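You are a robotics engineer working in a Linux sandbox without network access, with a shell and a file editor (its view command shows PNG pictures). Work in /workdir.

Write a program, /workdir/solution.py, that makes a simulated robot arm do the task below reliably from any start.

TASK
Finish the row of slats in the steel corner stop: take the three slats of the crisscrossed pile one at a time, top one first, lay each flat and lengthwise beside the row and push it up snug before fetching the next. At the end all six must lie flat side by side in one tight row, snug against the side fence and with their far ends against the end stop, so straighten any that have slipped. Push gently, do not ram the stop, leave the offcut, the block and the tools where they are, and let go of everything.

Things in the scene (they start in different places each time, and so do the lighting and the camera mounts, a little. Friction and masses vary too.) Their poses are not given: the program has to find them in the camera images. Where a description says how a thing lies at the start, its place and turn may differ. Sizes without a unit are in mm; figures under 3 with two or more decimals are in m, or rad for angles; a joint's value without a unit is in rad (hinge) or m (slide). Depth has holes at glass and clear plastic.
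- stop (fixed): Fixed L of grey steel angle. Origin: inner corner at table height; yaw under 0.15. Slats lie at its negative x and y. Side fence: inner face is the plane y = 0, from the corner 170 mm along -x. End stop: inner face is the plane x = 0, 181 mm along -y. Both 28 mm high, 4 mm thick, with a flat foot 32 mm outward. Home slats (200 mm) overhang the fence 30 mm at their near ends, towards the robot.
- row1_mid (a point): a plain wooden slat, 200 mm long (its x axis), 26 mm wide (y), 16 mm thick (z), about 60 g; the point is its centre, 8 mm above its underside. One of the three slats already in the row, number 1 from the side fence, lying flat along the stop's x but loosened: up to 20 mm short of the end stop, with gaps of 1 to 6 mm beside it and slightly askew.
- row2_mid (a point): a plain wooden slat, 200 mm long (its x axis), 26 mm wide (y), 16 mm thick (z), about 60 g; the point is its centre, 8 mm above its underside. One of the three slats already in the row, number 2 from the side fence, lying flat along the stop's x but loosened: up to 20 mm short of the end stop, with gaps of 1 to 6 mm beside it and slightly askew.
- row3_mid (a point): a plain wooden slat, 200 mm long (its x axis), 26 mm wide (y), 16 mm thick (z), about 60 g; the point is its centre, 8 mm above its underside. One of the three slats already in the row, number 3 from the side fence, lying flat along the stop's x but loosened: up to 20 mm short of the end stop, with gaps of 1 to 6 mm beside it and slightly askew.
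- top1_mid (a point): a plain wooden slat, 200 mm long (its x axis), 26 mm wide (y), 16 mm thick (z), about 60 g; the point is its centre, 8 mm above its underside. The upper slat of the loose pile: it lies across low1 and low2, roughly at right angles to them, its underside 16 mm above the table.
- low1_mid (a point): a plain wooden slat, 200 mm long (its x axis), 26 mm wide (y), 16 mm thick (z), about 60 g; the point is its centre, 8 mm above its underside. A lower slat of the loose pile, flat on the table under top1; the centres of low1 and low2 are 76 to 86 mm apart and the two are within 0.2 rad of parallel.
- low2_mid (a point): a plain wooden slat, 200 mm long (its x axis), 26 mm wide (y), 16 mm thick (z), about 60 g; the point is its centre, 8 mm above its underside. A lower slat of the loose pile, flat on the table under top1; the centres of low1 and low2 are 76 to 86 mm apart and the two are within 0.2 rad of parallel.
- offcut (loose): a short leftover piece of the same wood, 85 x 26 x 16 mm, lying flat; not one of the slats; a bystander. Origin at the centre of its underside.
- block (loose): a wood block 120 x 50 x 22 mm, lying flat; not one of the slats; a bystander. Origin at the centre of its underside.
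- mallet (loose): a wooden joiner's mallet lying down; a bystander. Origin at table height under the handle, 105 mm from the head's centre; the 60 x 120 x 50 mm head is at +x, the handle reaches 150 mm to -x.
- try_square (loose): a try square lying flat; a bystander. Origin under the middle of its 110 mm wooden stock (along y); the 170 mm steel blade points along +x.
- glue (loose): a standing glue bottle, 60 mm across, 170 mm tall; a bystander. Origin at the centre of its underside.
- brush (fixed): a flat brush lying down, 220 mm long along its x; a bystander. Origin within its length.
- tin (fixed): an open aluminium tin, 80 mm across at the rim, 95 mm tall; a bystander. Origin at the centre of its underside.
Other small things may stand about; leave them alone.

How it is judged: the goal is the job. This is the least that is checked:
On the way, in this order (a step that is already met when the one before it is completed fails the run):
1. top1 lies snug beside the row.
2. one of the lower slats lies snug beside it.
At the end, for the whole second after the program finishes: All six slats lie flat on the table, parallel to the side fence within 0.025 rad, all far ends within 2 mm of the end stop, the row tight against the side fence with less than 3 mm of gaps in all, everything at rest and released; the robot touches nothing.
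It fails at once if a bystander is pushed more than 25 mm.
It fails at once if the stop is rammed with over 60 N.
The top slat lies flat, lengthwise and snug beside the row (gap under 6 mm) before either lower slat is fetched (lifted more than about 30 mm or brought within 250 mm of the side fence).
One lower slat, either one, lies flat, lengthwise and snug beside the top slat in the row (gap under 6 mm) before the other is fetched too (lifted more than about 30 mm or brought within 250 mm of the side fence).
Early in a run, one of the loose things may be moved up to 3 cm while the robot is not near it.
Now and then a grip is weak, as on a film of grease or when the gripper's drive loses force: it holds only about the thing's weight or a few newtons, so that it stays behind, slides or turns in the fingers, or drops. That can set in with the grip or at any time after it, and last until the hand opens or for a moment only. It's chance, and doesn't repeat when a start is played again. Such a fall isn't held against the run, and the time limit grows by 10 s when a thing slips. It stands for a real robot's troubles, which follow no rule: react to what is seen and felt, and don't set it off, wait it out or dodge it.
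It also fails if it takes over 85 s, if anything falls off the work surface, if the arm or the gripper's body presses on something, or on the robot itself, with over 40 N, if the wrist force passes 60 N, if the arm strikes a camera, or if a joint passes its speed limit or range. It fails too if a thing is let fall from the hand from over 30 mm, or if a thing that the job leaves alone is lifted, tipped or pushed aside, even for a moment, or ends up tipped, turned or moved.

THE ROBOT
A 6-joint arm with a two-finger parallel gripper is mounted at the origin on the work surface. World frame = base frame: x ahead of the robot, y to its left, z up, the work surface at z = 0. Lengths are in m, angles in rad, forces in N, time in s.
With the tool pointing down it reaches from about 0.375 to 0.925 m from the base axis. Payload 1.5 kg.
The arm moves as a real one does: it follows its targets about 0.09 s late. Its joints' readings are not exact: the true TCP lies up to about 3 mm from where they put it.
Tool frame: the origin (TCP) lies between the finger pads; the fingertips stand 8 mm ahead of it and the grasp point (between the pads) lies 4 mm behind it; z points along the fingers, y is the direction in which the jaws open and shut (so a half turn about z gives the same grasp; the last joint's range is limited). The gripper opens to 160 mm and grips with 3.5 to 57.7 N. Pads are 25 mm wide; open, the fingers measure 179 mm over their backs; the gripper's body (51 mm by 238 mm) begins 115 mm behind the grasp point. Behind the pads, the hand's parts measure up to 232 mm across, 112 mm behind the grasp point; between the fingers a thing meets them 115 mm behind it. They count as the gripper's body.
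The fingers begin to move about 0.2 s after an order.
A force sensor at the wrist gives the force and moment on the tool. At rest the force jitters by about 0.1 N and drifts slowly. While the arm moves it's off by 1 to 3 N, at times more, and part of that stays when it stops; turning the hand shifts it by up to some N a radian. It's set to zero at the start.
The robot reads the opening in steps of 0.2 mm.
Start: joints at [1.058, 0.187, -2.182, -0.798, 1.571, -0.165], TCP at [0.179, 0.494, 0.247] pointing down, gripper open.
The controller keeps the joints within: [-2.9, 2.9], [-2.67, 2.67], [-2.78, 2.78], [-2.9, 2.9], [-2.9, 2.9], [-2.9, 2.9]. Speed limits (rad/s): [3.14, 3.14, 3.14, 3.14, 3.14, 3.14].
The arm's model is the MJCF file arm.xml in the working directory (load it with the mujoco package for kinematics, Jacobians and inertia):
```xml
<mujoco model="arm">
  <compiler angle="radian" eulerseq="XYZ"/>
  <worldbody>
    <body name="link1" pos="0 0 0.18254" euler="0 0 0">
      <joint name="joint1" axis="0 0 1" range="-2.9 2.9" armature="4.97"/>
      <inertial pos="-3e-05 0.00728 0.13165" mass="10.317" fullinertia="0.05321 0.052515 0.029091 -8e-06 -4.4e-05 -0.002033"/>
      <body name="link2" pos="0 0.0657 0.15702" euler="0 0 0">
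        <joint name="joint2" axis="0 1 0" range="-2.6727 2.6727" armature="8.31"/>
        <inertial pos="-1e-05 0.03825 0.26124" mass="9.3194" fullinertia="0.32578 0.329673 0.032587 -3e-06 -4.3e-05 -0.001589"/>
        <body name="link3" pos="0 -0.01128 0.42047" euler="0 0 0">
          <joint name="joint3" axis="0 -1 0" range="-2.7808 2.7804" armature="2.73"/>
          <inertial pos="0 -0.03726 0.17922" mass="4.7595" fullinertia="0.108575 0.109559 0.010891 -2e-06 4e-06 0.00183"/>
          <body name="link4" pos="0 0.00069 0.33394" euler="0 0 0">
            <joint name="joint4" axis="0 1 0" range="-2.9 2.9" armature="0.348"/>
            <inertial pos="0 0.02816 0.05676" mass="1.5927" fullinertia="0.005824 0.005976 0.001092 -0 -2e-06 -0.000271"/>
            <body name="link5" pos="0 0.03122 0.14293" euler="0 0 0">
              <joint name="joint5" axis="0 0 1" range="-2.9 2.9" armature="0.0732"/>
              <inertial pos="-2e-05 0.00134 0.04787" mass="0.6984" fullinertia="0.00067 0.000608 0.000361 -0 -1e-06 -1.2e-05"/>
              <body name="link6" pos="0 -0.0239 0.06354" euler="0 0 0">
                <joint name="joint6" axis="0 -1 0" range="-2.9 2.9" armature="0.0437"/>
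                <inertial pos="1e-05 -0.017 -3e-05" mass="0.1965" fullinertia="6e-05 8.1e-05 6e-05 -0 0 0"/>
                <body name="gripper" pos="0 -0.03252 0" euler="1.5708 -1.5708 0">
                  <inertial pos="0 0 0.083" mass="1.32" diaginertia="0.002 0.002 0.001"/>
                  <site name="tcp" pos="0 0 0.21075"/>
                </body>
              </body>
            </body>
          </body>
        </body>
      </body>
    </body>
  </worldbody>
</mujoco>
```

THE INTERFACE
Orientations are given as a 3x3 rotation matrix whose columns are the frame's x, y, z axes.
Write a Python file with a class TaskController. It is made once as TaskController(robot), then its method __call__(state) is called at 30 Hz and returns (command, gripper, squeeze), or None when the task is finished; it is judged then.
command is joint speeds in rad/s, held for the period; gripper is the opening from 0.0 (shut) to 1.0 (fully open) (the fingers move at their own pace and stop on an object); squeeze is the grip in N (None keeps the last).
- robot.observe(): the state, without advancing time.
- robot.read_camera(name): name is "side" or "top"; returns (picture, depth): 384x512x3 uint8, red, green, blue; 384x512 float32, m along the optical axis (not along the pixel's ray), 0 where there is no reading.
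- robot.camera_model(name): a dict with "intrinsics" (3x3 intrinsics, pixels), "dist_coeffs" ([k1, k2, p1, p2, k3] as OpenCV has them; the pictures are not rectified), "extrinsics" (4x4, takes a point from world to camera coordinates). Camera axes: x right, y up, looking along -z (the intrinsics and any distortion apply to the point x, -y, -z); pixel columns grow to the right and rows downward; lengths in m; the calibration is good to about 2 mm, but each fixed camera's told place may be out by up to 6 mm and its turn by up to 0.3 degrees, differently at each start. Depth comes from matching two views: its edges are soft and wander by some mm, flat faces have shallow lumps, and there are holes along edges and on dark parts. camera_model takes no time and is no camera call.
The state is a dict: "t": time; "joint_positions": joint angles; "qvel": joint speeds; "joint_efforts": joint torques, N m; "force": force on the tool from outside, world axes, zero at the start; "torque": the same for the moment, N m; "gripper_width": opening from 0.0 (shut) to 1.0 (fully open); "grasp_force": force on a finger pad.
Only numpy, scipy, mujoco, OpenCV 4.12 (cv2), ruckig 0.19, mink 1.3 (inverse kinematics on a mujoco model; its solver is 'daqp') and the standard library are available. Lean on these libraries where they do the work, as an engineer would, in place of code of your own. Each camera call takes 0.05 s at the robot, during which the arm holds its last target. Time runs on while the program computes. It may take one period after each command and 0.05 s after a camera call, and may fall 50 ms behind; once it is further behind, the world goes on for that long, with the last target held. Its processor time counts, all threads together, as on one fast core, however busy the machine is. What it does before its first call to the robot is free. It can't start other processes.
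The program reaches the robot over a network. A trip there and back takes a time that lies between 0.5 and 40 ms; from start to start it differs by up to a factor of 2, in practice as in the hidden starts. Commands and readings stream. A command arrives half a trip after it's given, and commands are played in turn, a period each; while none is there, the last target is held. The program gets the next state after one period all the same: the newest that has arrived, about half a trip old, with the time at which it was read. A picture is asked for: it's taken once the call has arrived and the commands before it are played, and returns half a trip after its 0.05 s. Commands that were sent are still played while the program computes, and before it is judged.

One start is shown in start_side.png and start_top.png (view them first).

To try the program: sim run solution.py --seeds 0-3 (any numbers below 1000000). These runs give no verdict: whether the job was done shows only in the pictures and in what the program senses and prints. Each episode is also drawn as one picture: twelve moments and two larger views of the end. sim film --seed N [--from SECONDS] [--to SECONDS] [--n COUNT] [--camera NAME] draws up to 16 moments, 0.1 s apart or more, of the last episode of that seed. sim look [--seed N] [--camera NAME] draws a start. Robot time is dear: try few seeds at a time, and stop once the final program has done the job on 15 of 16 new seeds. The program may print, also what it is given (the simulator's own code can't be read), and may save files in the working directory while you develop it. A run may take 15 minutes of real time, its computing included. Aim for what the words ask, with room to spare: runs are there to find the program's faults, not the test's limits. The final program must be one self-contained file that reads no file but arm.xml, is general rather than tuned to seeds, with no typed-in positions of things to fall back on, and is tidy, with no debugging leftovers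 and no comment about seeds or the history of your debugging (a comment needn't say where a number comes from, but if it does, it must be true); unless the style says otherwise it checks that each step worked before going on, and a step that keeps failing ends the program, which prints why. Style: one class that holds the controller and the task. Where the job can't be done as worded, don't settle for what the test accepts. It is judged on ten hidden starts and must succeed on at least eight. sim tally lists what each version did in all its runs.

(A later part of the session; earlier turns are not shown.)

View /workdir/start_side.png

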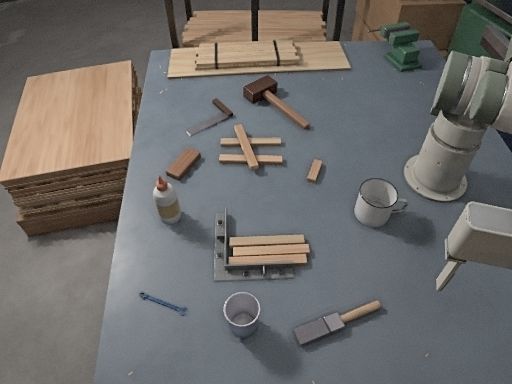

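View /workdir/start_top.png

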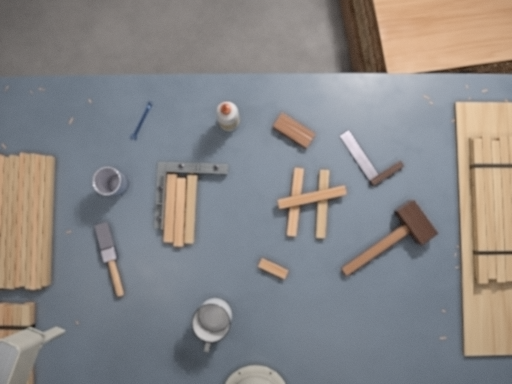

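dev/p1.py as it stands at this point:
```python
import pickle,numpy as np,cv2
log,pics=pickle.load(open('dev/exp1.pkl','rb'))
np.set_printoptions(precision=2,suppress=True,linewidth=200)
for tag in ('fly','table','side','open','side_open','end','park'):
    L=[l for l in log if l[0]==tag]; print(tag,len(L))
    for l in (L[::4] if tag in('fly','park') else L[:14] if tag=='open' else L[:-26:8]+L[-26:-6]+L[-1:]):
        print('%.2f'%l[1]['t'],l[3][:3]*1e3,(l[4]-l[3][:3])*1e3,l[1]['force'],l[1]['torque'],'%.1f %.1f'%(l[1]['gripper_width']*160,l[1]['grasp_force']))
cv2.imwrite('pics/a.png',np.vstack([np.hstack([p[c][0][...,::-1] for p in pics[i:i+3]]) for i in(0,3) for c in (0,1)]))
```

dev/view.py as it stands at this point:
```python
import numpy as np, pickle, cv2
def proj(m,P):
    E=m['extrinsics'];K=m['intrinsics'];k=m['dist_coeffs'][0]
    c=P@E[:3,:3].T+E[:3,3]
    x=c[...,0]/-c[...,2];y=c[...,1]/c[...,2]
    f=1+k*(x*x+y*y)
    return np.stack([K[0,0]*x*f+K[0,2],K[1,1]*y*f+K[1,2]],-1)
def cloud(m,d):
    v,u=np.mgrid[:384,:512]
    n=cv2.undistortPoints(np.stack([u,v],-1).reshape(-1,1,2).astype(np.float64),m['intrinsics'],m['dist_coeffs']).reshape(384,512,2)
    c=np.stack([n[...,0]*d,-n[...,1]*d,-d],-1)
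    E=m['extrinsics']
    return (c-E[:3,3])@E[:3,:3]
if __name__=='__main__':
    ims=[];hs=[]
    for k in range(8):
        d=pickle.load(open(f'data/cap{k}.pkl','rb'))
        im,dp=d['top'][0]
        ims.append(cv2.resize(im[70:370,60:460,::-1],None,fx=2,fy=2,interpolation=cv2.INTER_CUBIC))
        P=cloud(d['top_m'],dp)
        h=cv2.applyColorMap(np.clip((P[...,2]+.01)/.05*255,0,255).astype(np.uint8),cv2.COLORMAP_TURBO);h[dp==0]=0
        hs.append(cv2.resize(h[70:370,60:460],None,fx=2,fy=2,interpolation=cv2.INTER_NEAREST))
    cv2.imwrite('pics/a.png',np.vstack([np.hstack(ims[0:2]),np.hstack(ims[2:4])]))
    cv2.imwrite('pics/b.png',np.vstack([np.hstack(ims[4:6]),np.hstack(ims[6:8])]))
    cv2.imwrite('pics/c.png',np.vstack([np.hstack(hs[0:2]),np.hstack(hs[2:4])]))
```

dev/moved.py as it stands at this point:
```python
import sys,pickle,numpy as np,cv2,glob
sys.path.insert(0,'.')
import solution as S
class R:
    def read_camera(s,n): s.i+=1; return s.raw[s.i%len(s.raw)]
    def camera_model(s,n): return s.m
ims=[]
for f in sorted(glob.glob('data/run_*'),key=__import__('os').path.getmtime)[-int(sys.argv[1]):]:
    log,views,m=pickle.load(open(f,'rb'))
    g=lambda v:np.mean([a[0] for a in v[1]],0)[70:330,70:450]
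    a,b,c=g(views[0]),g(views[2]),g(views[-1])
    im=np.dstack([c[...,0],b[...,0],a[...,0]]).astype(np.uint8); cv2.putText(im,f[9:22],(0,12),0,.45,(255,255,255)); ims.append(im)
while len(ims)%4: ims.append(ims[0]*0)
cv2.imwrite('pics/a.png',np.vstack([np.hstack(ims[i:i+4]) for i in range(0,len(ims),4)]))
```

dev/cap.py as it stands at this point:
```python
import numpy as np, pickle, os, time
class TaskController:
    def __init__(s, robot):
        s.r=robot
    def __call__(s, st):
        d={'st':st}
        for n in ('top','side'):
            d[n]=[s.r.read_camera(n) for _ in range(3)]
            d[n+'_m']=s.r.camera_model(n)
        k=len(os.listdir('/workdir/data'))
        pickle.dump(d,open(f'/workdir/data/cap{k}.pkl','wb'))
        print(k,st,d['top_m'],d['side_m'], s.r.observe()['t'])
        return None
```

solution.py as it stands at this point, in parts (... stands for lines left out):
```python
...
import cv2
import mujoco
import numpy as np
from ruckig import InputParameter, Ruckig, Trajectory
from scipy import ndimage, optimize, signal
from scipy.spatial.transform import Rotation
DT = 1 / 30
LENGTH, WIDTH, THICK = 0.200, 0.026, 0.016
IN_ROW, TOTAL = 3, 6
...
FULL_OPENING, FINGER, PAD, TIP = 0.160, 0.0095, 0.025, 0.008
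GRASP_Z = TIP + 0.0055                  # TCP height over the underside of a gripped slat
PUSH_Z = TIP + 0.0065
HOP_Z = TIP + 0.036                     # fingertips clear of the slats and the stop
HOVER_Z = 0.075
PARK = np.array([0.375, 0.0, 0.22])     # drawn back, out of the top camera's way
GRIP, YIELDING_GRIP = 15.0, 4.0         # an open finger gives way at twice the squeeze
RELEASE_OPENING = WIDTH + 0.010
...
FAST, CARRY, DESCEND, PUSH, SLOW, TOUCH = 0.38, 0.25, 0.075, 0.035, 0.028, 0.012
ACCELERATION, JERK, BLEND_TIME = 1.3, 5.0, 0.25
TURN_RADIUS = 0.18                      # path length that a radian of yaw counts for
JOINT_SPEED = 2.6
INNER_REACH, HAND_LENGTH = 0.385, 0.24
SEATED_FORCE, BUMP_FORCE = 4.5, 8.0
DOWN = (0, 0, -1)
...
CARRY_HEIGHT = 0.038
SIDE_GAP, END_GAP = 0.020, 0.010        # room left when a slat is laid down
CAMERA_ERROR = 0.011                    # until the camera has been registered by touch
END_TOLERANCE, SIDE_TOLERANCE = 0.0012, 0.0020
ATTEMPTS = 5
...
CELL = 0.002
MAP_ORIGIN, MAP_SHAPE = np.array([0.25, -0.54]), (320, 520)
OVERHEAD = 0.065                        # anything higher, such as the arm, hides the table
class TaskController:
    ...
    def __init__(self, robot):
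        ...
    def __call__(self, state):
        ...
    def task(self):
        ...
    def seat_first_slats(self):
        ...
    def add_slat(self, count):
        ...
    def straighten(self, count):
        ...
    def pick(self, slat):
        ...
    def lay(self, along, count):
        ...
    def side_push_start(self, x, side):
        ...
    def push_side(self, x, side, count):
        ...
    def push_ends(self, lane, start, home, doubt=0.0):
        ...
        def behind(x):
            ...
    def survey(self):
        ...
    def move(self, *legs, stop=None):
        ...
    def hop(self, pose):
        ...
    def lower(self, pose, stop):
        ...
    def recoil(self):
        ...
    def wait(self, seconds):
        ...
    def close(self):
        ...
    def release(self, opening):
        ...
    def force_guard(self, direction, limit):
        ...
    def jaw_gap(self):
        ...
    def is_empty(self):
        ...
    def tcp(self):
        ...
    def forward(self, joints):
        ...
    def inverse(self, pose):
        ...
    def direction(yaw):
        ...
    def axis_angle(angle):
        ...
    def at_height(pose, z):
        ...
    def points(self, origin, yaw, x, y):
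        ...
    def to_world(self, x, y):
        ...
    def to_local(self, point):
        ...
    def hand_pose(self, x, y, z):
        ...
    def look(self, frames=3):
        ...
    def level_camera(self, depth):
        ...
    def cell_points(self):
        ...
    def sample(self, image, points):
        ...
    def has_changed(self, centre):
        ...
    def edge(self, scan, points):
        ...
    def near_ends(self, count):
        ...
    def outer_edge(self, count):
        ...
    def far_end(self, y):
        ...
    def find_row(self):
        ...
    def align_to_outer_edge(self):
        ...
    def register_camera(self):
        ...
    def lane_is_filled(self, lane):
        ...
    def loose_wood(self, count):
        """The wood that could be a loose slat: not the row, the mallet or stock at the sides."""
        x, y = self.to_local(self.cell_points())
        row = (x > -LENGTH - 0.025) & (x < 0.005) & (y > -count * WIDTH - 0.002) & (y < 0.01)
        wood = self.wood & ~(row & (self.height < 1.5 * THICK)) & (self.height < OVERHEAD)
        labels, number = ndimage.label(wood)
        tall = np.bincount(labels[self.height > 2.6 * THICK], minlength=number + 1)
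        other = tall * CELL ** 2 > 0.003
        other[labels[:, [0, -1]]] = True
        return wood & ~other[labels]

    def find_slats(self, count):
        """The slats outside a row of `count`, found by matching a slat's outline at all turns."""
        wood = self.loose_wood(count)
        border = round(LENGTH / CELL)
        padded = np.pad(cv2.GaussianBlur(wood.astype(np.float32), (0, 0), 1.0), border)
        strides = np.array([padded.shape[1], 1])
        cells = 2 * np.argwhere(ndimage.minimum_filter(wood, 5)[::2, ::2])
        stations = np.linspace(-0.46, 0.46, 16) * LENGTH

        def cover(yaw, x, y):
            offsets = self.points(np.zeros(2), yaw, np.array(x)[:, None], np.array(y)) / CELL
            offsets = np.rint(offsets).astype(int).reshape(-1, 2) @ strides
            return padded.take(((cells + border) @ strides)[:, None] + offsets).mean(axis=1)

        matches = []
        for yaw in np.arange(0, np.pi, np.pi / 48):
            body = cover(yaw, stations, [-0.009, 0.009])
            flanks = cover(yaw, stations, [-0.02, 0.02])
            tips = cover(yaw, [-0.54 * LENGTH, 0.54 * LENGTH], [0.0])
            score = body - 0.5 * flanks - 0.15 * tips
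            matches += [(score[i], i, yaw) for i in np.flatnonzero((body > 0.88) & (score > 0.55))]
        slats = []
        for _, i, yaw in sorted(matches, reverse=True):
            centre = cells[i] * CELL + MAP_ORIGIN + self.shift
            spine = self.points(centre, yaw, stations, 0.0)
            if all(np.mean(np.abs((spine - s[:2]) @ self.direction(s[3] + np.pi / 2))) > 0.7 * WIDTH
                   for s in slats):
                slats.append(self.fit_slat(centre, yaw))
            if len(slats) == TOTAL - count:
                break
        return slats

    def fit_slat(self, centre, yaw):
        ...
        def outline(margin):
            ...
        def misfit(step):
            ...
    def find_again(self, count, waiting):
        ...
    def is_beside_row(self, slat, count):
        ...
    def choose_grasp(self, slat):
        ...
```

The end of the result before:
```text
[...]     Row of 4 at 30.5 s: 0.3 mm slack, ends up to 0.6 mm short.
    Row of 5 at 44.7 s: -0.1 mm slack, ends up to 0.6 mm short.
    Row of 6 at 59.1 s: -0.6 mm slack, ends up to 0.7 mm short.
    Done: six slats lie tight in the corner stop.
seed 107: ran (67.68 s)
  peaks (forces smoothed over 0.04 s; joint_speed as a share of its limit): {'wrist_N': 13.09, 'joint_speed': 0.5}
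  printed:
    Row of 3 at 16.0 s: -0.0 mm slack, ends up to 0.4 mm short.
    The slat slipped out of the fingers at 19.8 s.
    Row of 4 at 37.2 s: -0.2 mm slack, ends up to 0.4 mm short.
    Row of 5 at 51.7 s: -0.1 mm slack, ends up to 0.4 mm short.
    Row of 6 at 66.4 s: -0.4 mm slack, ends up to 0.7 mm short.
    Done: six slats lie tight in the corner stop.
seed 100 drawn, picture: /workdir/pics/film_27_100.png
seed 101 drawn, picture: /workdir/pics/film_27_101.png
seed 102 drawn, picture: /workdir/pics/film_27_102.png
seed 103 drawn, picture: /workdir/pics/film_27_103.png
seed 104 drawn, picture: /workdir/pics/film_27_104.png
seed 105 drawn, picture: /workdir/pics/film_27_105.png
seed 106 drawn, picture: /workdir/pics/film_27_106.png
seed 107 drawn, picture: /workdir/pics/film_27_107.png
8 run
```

```bash
cd /workdir; sim run solution.py --seeds 108-115; python - <<'E'
import cv2,glob,numpy as np
ims=[];sd=[]
for k in range(100,116):
    im=cv2.imread(sorted(glob.glob(f'pics/film_*_{k}.png'))[-1])
    a=cv2.resize(im[675+100:675+370,90:540],None,fx=1,fy=1); cv2.putText(a,str(k),(3,15),0,.5,(0,255,255)); ims.append(a)
    sd.append(np.hstack([im[20:225,60:260],im[450+20:675,960:1160]]))
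cv2.imwrite('pics/a.png',np.vstack([np.hstack(ims[i:i+4]) for i in range(0,16,4)]))
cv2.imwrite('pics/b.png',np.vstack([np.hstack(sd[i:i+4]) for i in range(0,16,4)]))
E
```

View /workdir/pics/a.png

View /workdir/pics/b.png

```text
seed 108: ran (16.85 s, 0.05 s of it while the program computed)
  peaks (forces smoothed over 0.04 s; joint_speed as a share of its limit): {'wrist_N': 14.36, 'joint_speed': 0.41}
  printed:
    Row of 3 at 15.5 s: -0.0 mm slack, ends up to 0.4 mm short.
    Stopped: only 0 of 3 loose slats can be seen.
seed 109: ran (63.29 s, 0.05 s of it while the program computed)
  peaks (forces smoothed over 0.04 s; joint_speed as a share of its limit): {'wrist_N': 12.8, 'joint_speed': 0.55}
  printed:
    Row of 3 at 15.8 s: -0.0 mm slack, ends up to 0.3 mm short.
    Row of 4 at 31.5 s: -0.4 mm slack, ends up to 0.3 mm short.
    Row of 5 at 46.6 s: -0.6 mm slack, ends up to 0.4 mm short.
    Row of 6 at 62.0 s: -0.5 mm slack, ends up to 0.3 mm short.
    Done: six slats lie tight in the corner stop.
seed 110: ran (67.33 s)
  peaks (forces smoothed over 0.04 s; joint_speed as a share of its limit): {'wrist_N': 13.69, 'joint_speed': 0.55}
  printed:
    Row of 3 at 16.7 s: -0.0 mm slack, ends up to 0.2 mm short.
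    Row of 4 at 31.8 s: -0.4 mm slack, ends up to 0.3 mm short.
    Row of 5 at 46.0 s: -1.0 mm slack, ends up to 0.3 mm short.
    The slat slipped out of the fingers at 49.6 s.
    Row of 6 at 66.0 s: -1.1 mm slack, ends up to 0.2 mm short.
    Done: six slats lie tight in the corner stop.
seed 111: ran (61.28 s, 0.05 s of it while the program computed)
  peaks (forces smoothed over 0.04 s; joint_speed as a share of its limit): {'wrist_N': 12.88, 'joint_speed': 0.52}
  printed:
    Row of 3 at 15.7 s: -0.0 mm slack, ends up to 0.1 mm short.
    Row of 4 at 30.7 s: -0.7 mm slack, ends up to 0.1 mm short.
    Row of 5 at 45.2 s: -0.5 mm slack, ends up to 0.4 mm short.
    Row of 6 at 60.0 s: -0.3 mm slack, ends up to 0.4 mm short.
    Done: six slats lie tight in the corner stop.
seed 112: ran (66.56 s)
  peaks (forces smoothed over 0.04 s; joint_speed as a share of its limit): {'wrist_N': 12.82, 'joint_speed': 0.57}
  printed:
    Row of 3 at 16.0 s: -0.0 mm slack, ends up to 0.1 mm short.
    The slat slipped out of the fingers at 19.7 s.
    Row of 4 at 36.5 s: -0.4 mm slack, ends up to 0.1 mm short.
    Row of 5 at 50.7 s: -0.4 mm slack, ends up to -0.0 mm short.
    Row of 6 at 65.2 s: 0.2 mm slack, ends up to 0.1 mm short.
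    Done: six slats lie tight in the corner stop.
seed 113: ran (61.24 s)
  peaks (forces smoothed over 0.04 s; joint_speed as a share of its limit): {'wrist_N': 11.16, 'joint_speed': 0.73}
  printed:
    Row of 3 at 15.3 s: -0.0 mm slack, ends up to 0.4 mm short.
    Row of 4 at 30.6 s: -0.2 mm slack, ends up to 0.4 mm short.
    Row of 5 at 45.2 s: 1.1 mm slack, ends up to 0.5 mm short.
    Row of 6 at 59.9 s: 0.5 mm slack, ends up to 0.4 mm short.
    Done: six slats lie tight in the corner stop.
seed 114: ran (67.17 s)
  peaks (forces smoothed over 0.04 s; joint_speed as a share of its limit): {'wrist_N': 13.94, 'joint_speed': 0.55}
  printed:
    Row of 3 at 15.4 s: -0.0 mm slack, ends up to 0.4 mm short.
    Row of 4 at 30.6 s: 0.6 mm slack, ends up to 0.4 mm short.
    The slat slipped out of the fingers at 34.2 s.
    Row of 5 at 50.9 s: 0.3 mm slack, ends up to 0.3 mm short.
    Row of 6 at 65.9 s: -0.2 mm slack, ends up to 0.4 mm short.
    Done: six slats lie tight in the corner stop.
seed 115: ran (68.35 s)
  peaks (forces smoothed over 0.04 s; joint_speed as a share of its limit): {'wrist_N': 13.44, 'joint_speed': 0.46}
  printed:
    Row of 3 at 16.3 s: -0.0 mm slack, ends up to 0.1 mm short.
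    Row of 4 at 31.8 s: -0.1 mm slack, ends up to 0.2 mm short.
    Row of 5 at 46.4 s: 0.1 mm slack, ends up to 0.1 mm short.
    The slat slipped out of the fingers at 50.1 s.
    Row of 6 at 67.0 s: 0.7 mm slack, ends up to 0.1 mm short.
    Done: six slats lie tight in the corner stop.
seed 108 drawn, picture: /workdir/pics/film_35_108.png
seed 109 drawn, picture: /workdir/pics/film_35_109.png
seed 110 drawn, picture: /workdir/pics/film_35_110.png
seed 111 drawn, picture: /workdir/pics/film_35_111.png
seed 112 drawn, picture: /workdir/pics/film_35_112.png
seed 113 drawn, picture: /workdir/pics/film_35_113.png
seed 114 drawn, picture: /workdir/pics/film_35_114.png
seed 115 drawn, picture: /workdir/pics/film_35_115.png
8 run
```

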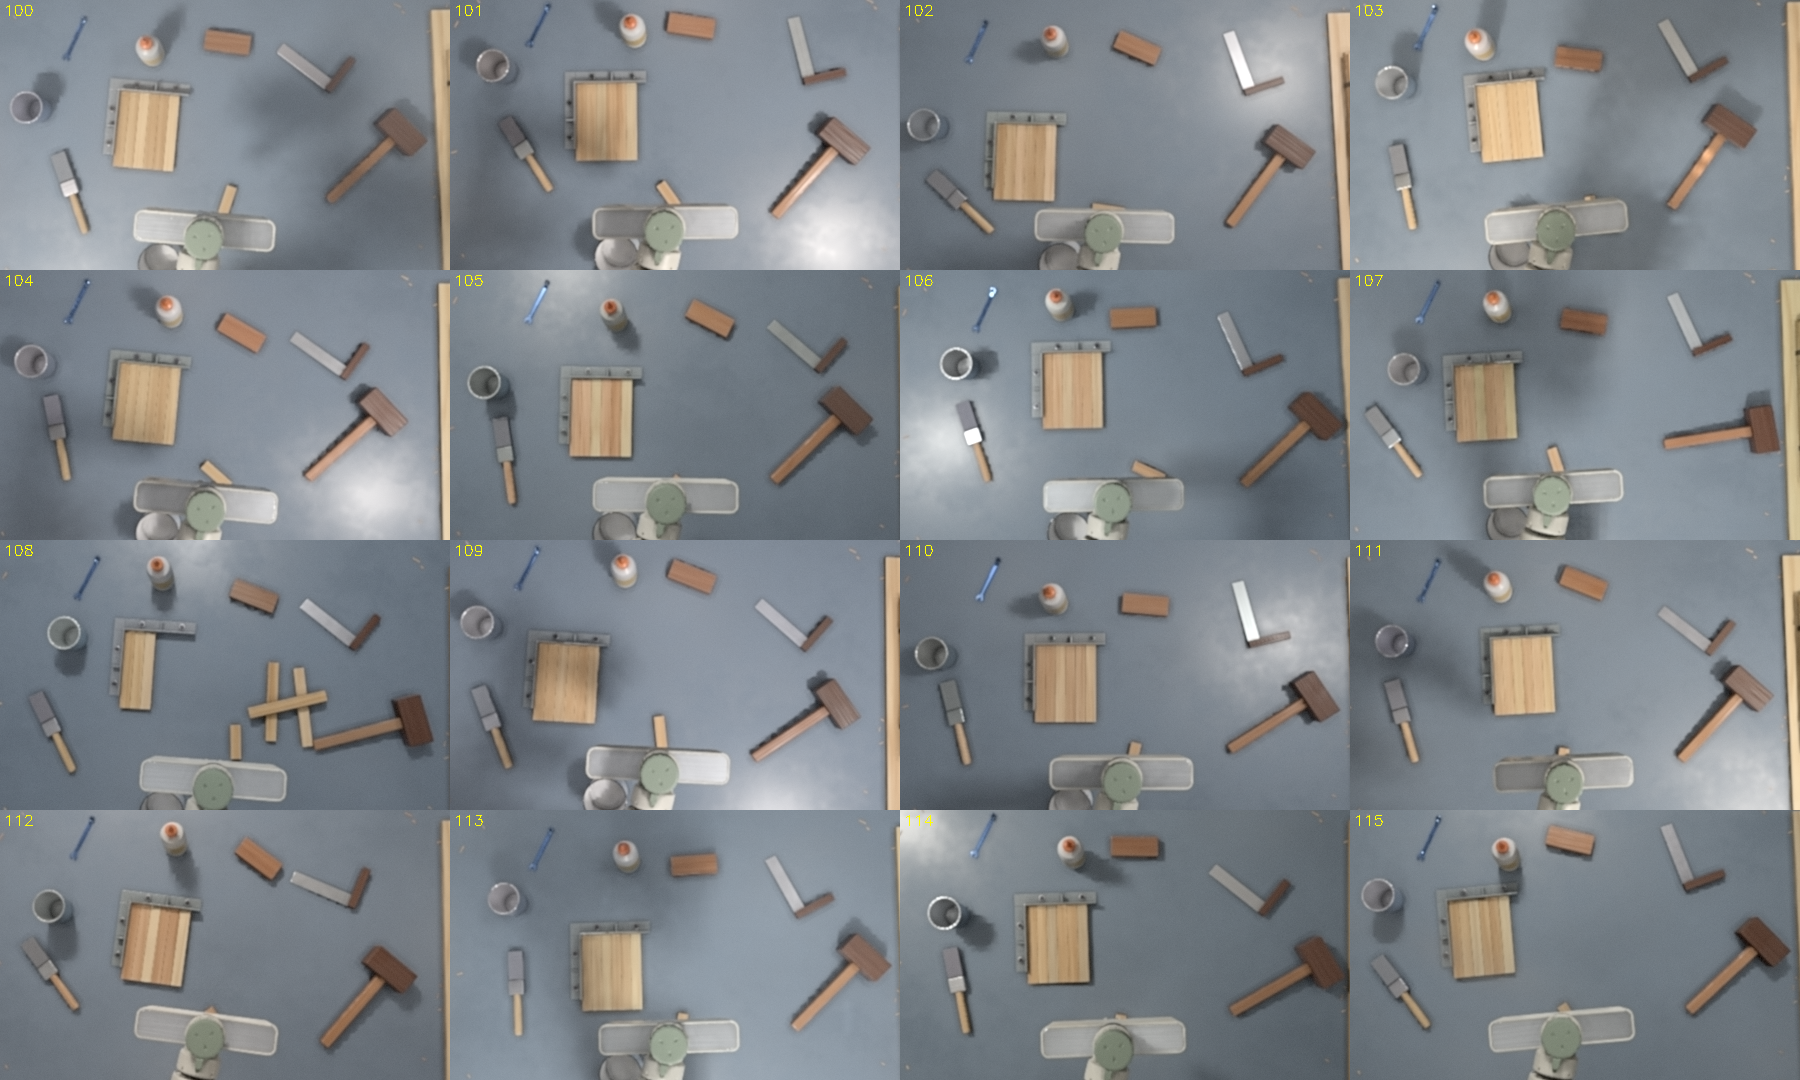

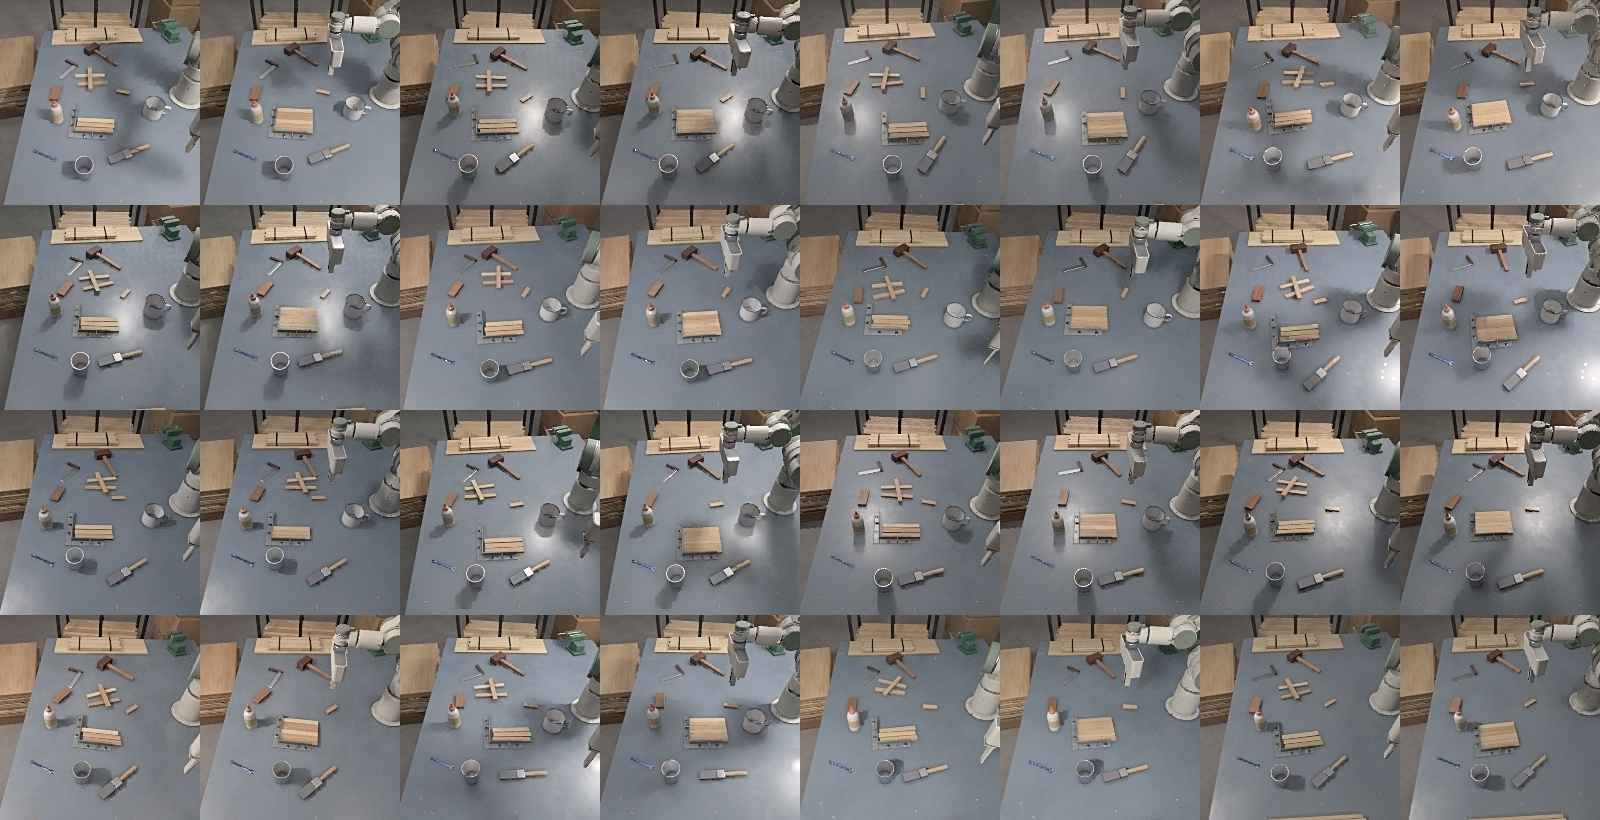

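```bash
cd /workdir; cp solution.py dev/prev.py; python - <<'E'
s=open('solution.py').read()
i=s.index("        labels, number = ndimage.label(wood)"); j=s.index("    def find_slats")
s=s[:i]+'''        # Erase outwards from tall wood and from the map's sides. Half a slat's length leaves too
        # little of the mallet's handle to pass for a slat, and spares a slat that lies at its tip.
        tall = wood & (self.height > 2.6 * THICK)
        other = ndimage.uniform_filter(tall.astype(np.float32), 11) > 0.7
        other[:, [0, -1]] = True
        return wood & ~ndimage.binary_dilation(other, np.ones((3, 3)), round(LENGTH / 2 / CELL),
                                               mask=wood)

'''+s[j:]
open('solution.py','w').write(s)
E
awk 'length>100' solution.py
sed -i 's/^        print(k,st.*$/        pass/; s#data/cap{k}#data/cap8#' dev/cap.py; sim run dev/cap.py --seeds 108
cat > dev/reg.py <<'E'
import sys,pickle,numpy as np,cv2,glob,time
sys.path[:0]=['.','dev']
import solution as S, prev as P
class R:
    def read_camera(s,n): s.i+=1; return s.raw[s.i%len(s.raw)]
    def camera_model(s,n): return s.m
n=bad=0
for f in sorted(glob.glob('data/run_*')):
    log,views,m=pickle.load(open(f,'rb')); r=R(); r.m=m; r.i=0
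    c=S.TaskController(r); c.state=log[0][0]; r.raw=views[0][1]; list(c.look())
    for v in views[3:]:
        if len(v[1])!=3: continue
        t,r.raw,c.shift,c.corner,c.yaw=v; list(c.look())
        k=sum(c.lane_is_filled(i) for i in range(6))
        if k==6: continue
        a=c.find_slats(k); c.loose_wood=lambda k:P.TaskController.loose_wood(c,k); b=c.find_slats(k); del c.loose_wood
        S.TOTAL=9; extra=len(c.find_slats(k))-len(a); S.TOTAL=6
        n+=1; same=len(a)==len(b)==6-k and np.allclose(a,b,atol=1e-4)
        if not same or extra: bad+=1; print(f,t,k,same,extra)
print(n,'views',bad,'differ or have spare matches')
ims=[]
for k in range(9):
    d=pickle.load(open(f'data/cap{k}.pkl','rb')); r=R(); r.m=d['top_m']; r.raw=d['top']; r.i=0
    c=S.TaskController(r); c.state=d['st']; list(c.look()); c.find_row(); c.corner=c.to_world(0,c.outer_edge(3).mean()+.078)
    t=time.process_time(); w=c.loose_wood(3); t=time.process_time()-t
    im=np.dstack([c.wood*90,w*160,w*160]).astype(np.uint8)
    for s in c.find_slats(3):
        p=c.points(s,s[3],np.array([-1,1,1,-1])*.1,np.array([-1,-1,1,1])*.013)
        cv2.polylines(im,[(((p-S.MAP_ORIGIN)/S.CELL)[:,::-1]*16).astype(np.int32)],True,(0,0,255),1,cv2.LINE_AA,4)
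    ims.append(im[::-1,::-1])
print(t)
cv2.imwrite('pics/a.png',np.vstack([np.hstack(ims[i:i+3]) for i in (0,3,6)]))
E
python dev/reg.py
```

View /workdir/pics/a.png

```text
seed 108: ran (1.67 s)
  peaks (forces smoothed over 0.04 s; joint_speed as a share of its limit): {'wrist_N': 0.03, 'joint_speed': 0.0}
1 run
data/run_0.5035_0.0070.pkl 28.2917 4 True 1
data/run_0.5035_0.0070.pkl 49.8083 5 True 1
28 views 2 differ or have spare matches
0.032258708000000524
```

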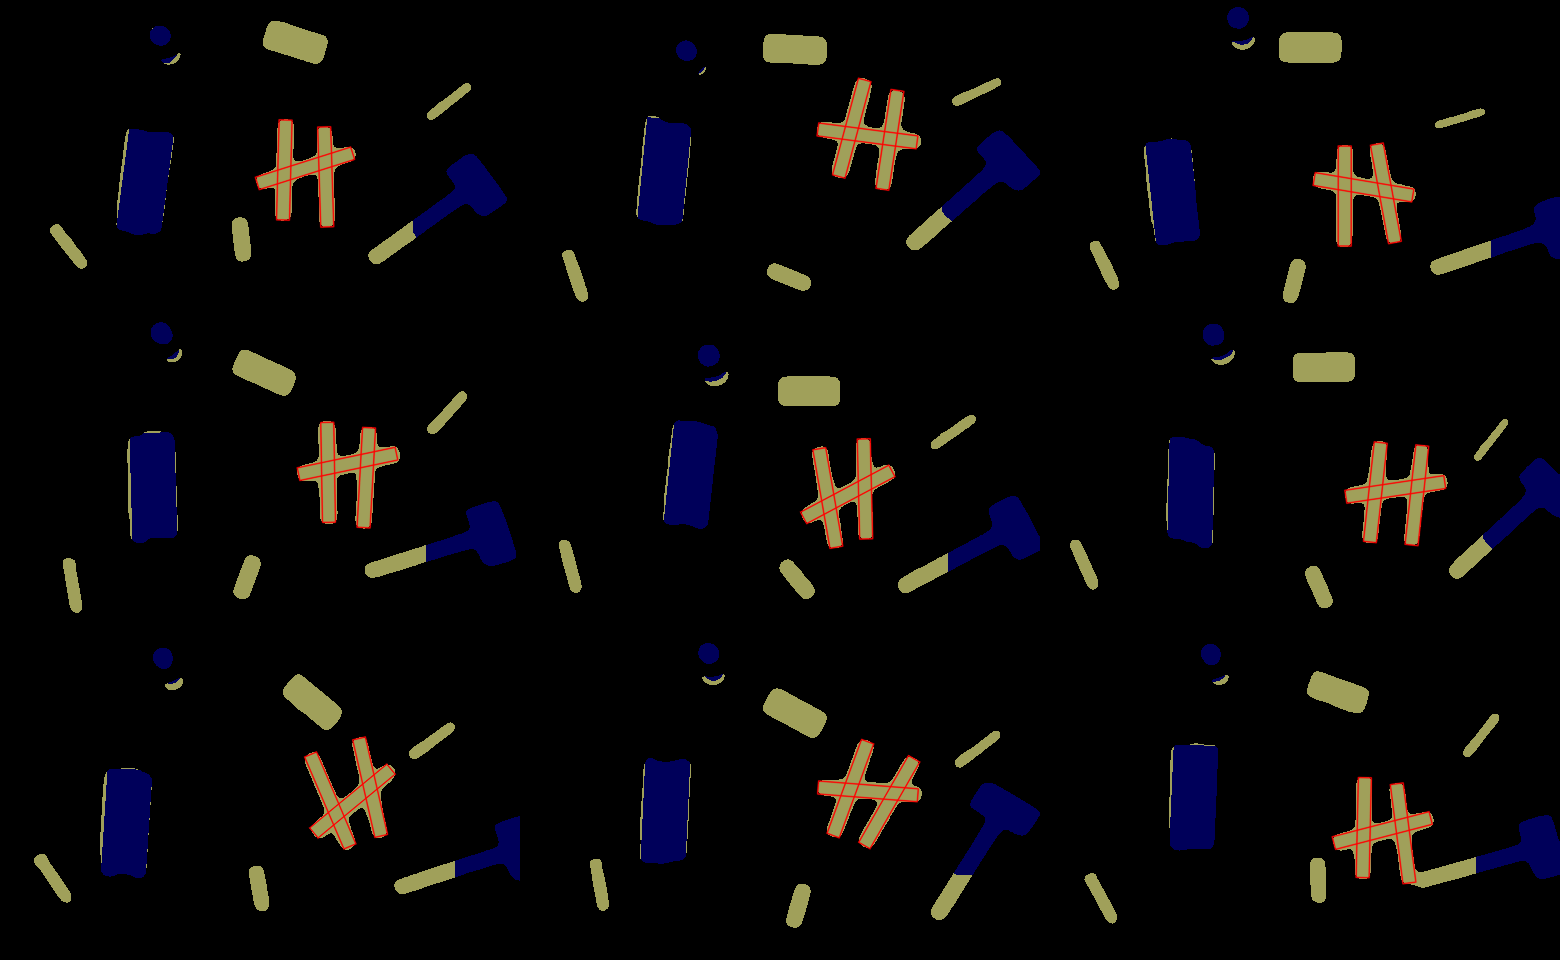

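```bash
cd /workdir; md5sum solution.py; (sim run solution.py --seeds 108; sim run solution.py --seeds 200-207) | grep -v -e 'Row of [345]' -e printed -e drawn | sed 's/peaks (.*limit)//'
```

```text
343a952d0a94129a740557a3c15015df  solution.py
seed 108: ran (61.68 s)
  : {'wrist_N': 13.0, 'joint_speed': 0.48}
    Row of 6 at 60.4 s: -0.2 mm slack, ends up to 0.4 mm short.
    Done: six slats lie tight in the corner stop.
1 run
seed 200: ran (62.38 s, 0.07 s of it while the program computed)
  : {'wrist_N': 12.23, 'joint_speed': 0.63}
    Row of 6 at 61.1 s: 0.7 mm slack, ends up to 0.5 mm short.
    Done: six slats lie tight in the corner stop.
seed 201: ran (63.03 s, 0.05 s of it while the program computed)
  : {'wrist_N': 13.32, 'joint_speed': 0.57}
    Row of 6 at 61.7 s: -1.1 mm slack, ends up to 0.1 mm short.
    Done: six slats lie tight in the corner stop.
seed 202: ran (61.56 s, 0.05 s of it while the program computed)
  : {'wrist_N': 12.81, 'joint_speed': 0.5}
    Row of 6 at 60.2 s: 0.1 mm slack, ends up to 0.3 mm short.
    Done: six slats lie tight in the corner stop.
seed 203: ran (62.09 s, 0.05 s of it while the program computed)
  : {'wrist_N': 12.78, 'joint_speed': 0.49}
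    Row of 6 at 60.8 s: 0.3 mm slack, ends up to 0.8 mm short.
    Done: six slats lie tight in the corner stop.
seed 204: ran (61.18 s)
  : {'wrist_N': 14.14, 'joint_speed': 0.56}
    Row of 6 at 59.9 s: -0.3 mm slack, ends up to 0.1 mm short.
    Done: six slats lie tight in the corner stop.
seed 205: ran (63.03 s)
  : {'wrist_N': 12.86, 'joint_speed': 0.49}
    Row of 6 at 61.7 s: -0.0 mm slack, ends up to 0.1 mm short.
    Done: six slats lie tight in the corner stop.
seed 206: ran (60.7 s)
  : {'wrist_N': 13.64, 'joint_speed': 0.55}
    Row of 6 at 59.4 s: -0.5 mm slack, ends up to 1.0 mm short.
    Done: six slats lie tight in the corner stop.
seed 207: ran (60.58 s)
  : {'wrist_N': 13.43, 'joint_speed': 0.56}
    Row of 6 at 59.3 s: -0.0 mm slack, ends up to 0.1 mm short.
    Done: six slats lie tight in the corner stop.
8 run
```

```bash
cd /workdir; sim run solution.py --seeds 208-215 | grep -v -e 'Row of [345]' -e printed -e drawn | sed 's/peaks (.*limit)//'; sim tally; python - <<'E'
import cv2,glob,os,numpy as np
ims=[];sd=[]
for k in [*range(200,216),108]:
    im=cv2.imread(max(glob.glob(f'pics/film_*_{k}.png'),key=os.path.getmtime))
    a=im[675+100:675+370,90:540].copy(); cv2.putText(a,str(k),(3,15),0,.5,(0,255,255)); ims.append(a)
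    s0,s1=im[25:225,60:260],im[475:675,960:1160]
    sd.append(cv2.resize(np.dstack([s1[...,2],s1[...,2],s0[...,2]]),None,fx=1.5,fy=1.5))
while len(ims)<20: ims.append(ims[0]*0); sd.append(sd[0]*0)
cv2.imwrite('pics/a.png',np.vstack([np.hstack(ims[i:i+4]) for i in range(0,20,4)]))
cv2.imwrite('pics/b.png',np.vstack([np.hstack(sd[i:i+5]) for i in range(0,20,5)]))
E
```

View /workdir/pics/a.png

View /workdir/pics/b.png

```text
seed 208: ran (61.07 s, 0.05 s of it while the program computed)
  : {'wrist_N': 13.52, 'joint_speed': 0.55}
    Row of 6 at 59.8 s: 0.3 mm slack, ends up to 0.6 mm short.
    Done: six slats lie tight in the corner stop.
seed 209: ran (68.45 s)
  : {'wrist_N': 11.42, 'joint_speed': 0.74}
    The slat slipped out of the fingers at 35.4 s.
    Row of 6 at 67.1 s: 0.1 mm slack, ends up to 0.2 mm short.
    Done: six slats lie tight in the corner stop.
seed 210: ran (67.75 s, 0.09 s of it while the program computed)
  : {'wrist_N': 13.26, 'joint_speed': 0.47}
    The slat slipped out of the fingers at 50.9 s.
    Row of 6 at 66.4 s: -0.2 mm slack, ends up to 0.7 mm short.
    Done: six slats lie tight in the corner stop.
seed 211: ran (62.95 s)
  : {'wrist_N': 13.36, 'joint_speed': 0.52}
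    Row of 6 at 61.6 s: -0.4 mm slack, ends up to 0.1 mm short.
    Done: six slats lie tight in the corner stop.
seed 212: ran (61.47 s)
  : {'wrist_N': 13.01, 'joint_speed': 0.54}
    Row of 6 at 60.1 s: -0.2 mm slack, ends up to 0.8 mm short.
    Done: six slats lie tight in the corner stop.
seed 213: ran (63.38 s, 0.05 s of it while the program computed)
  : {'wrist_N': 13.4, 'joint_speed': 0.5}
    Row of 6 at 62.1 s: -0.1 mm slack, ends up to -0.0 mm short.
    Done: six slats lie tight in the corner stop.
seed 214: ran (60.63 s)
  : {'wrist_N': 12.55, 'joint_speed': 0.59}
    Row of 6 at 59.3 s: 0.2 mm slack, ends up to 0.3 mm short.
    Done: six slats lie tight in the corner stop.
seed 215: ran (61.43 s, 0.07 s of it while the program computed)
  : {'wrist_N': 14.26, 'joint_speed': 0.49}
    Row of 6 at 60.1 s: 0.3 mm slack, ends up to 0.1 mm short.
    Done: six slats lie tight in the corner stop.
8 run
version 1, dev/cap.py: 8 runs, on seeds 0-7; peak wrist force 0 N, highest fall 0 mm, largest shift of a thing to be left alone 0 mm
version 2, dev/exp1.py: 1 runs, on seeds 0; peak wrist force 18 N, highest fall 0 mm, largest shift of a thing to be left alone 0 mm
version 3, dev/logged.py: 2 runs, on seeds 0-1; peak wrist force 13 N, highest fall 0 mm, largest shift of a thing to be left alone 0 mm
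version 4, dev/logged.py: 6 runs, on seeds 2-7; peak wrist force 15 N, highest fall 13 mm, largest shift of a thing to be left alone 0 mm
version 5, dev/inj1.py: 1 runs, on seeds 8; peak wrist force 13 N, highest fall 25 mm, largest shift of a thing to be left alone 0 mm
version 6, dev/inj2.py: 1 runs, on seeds 9; peak wrist force 14 N, highest fall 23 mm, largest shift of a thing to be left alone 0 mm
version 7, solution.py: 16 runs, on seeds 100-115; peak wrist force 15 N, highest fall 0 mm, largest shift of a thing to be left alone 0 mm
version 8, dev/cap.py: 1 runs, on seeds 108; peak wrist force 0 N, highest fall 0 mm, largest shift of a thing to be left alone 0 mm
version 9, solution.py as it stands: 17 runs, on seeds 108,200-215; peak wrist force 14 N, highest fall 15 mm, largest shift of a thing to be left alone 0 mm
```

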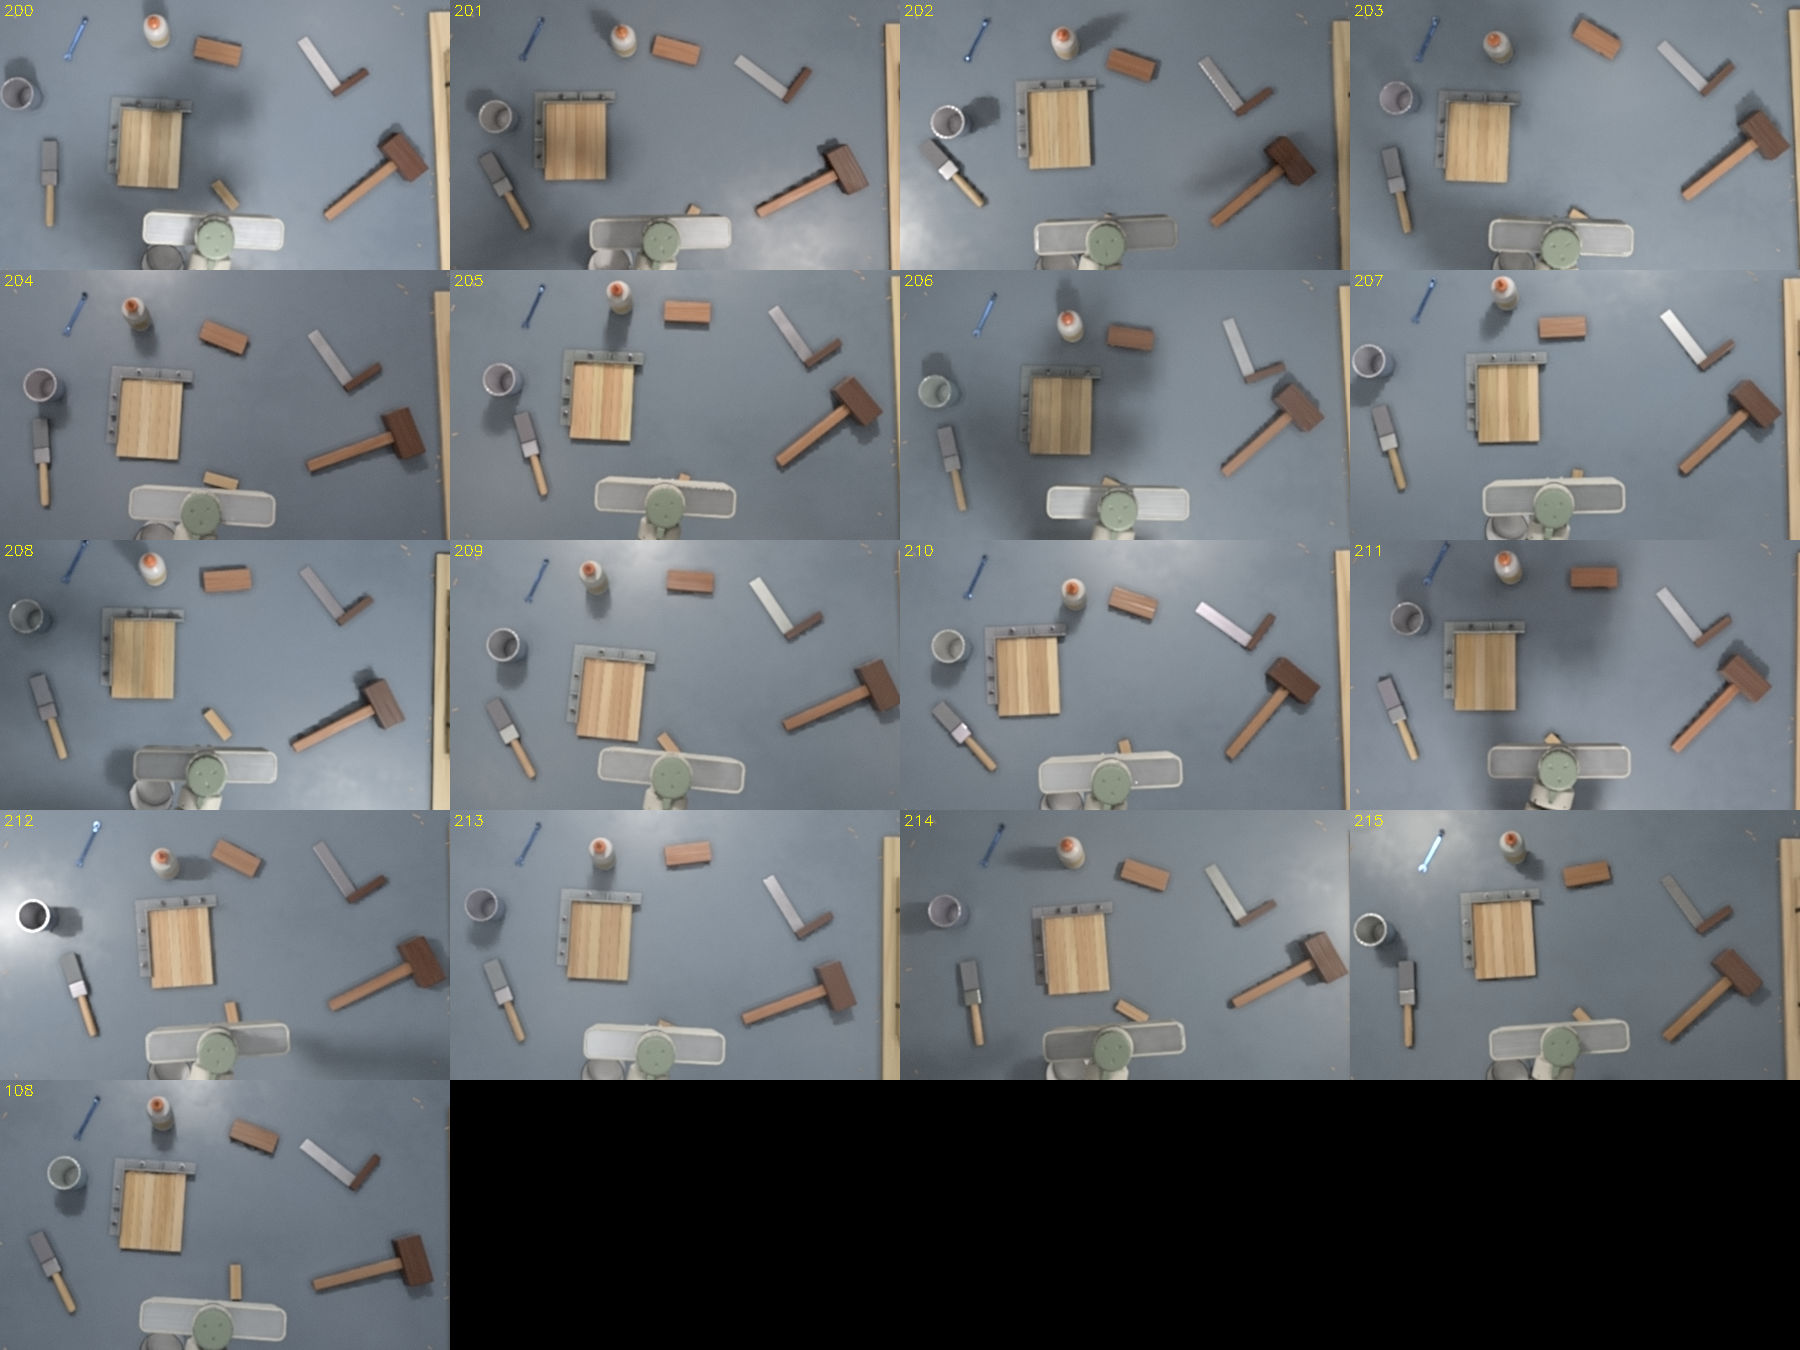

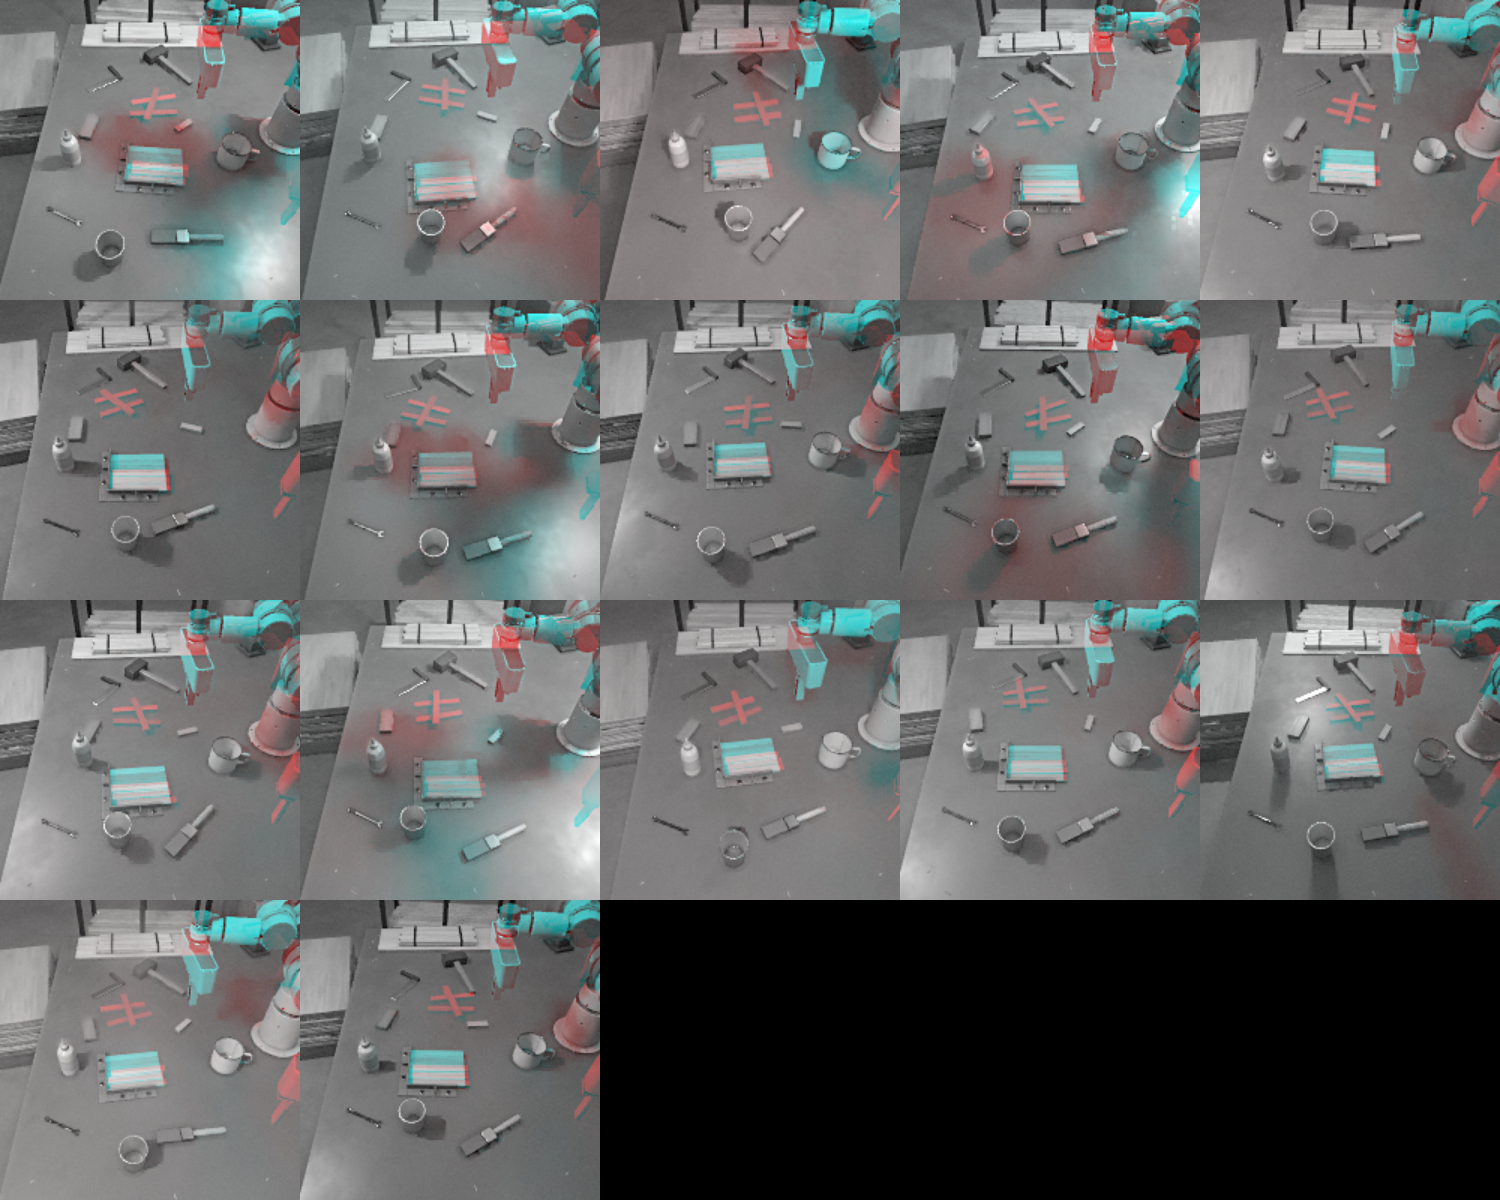

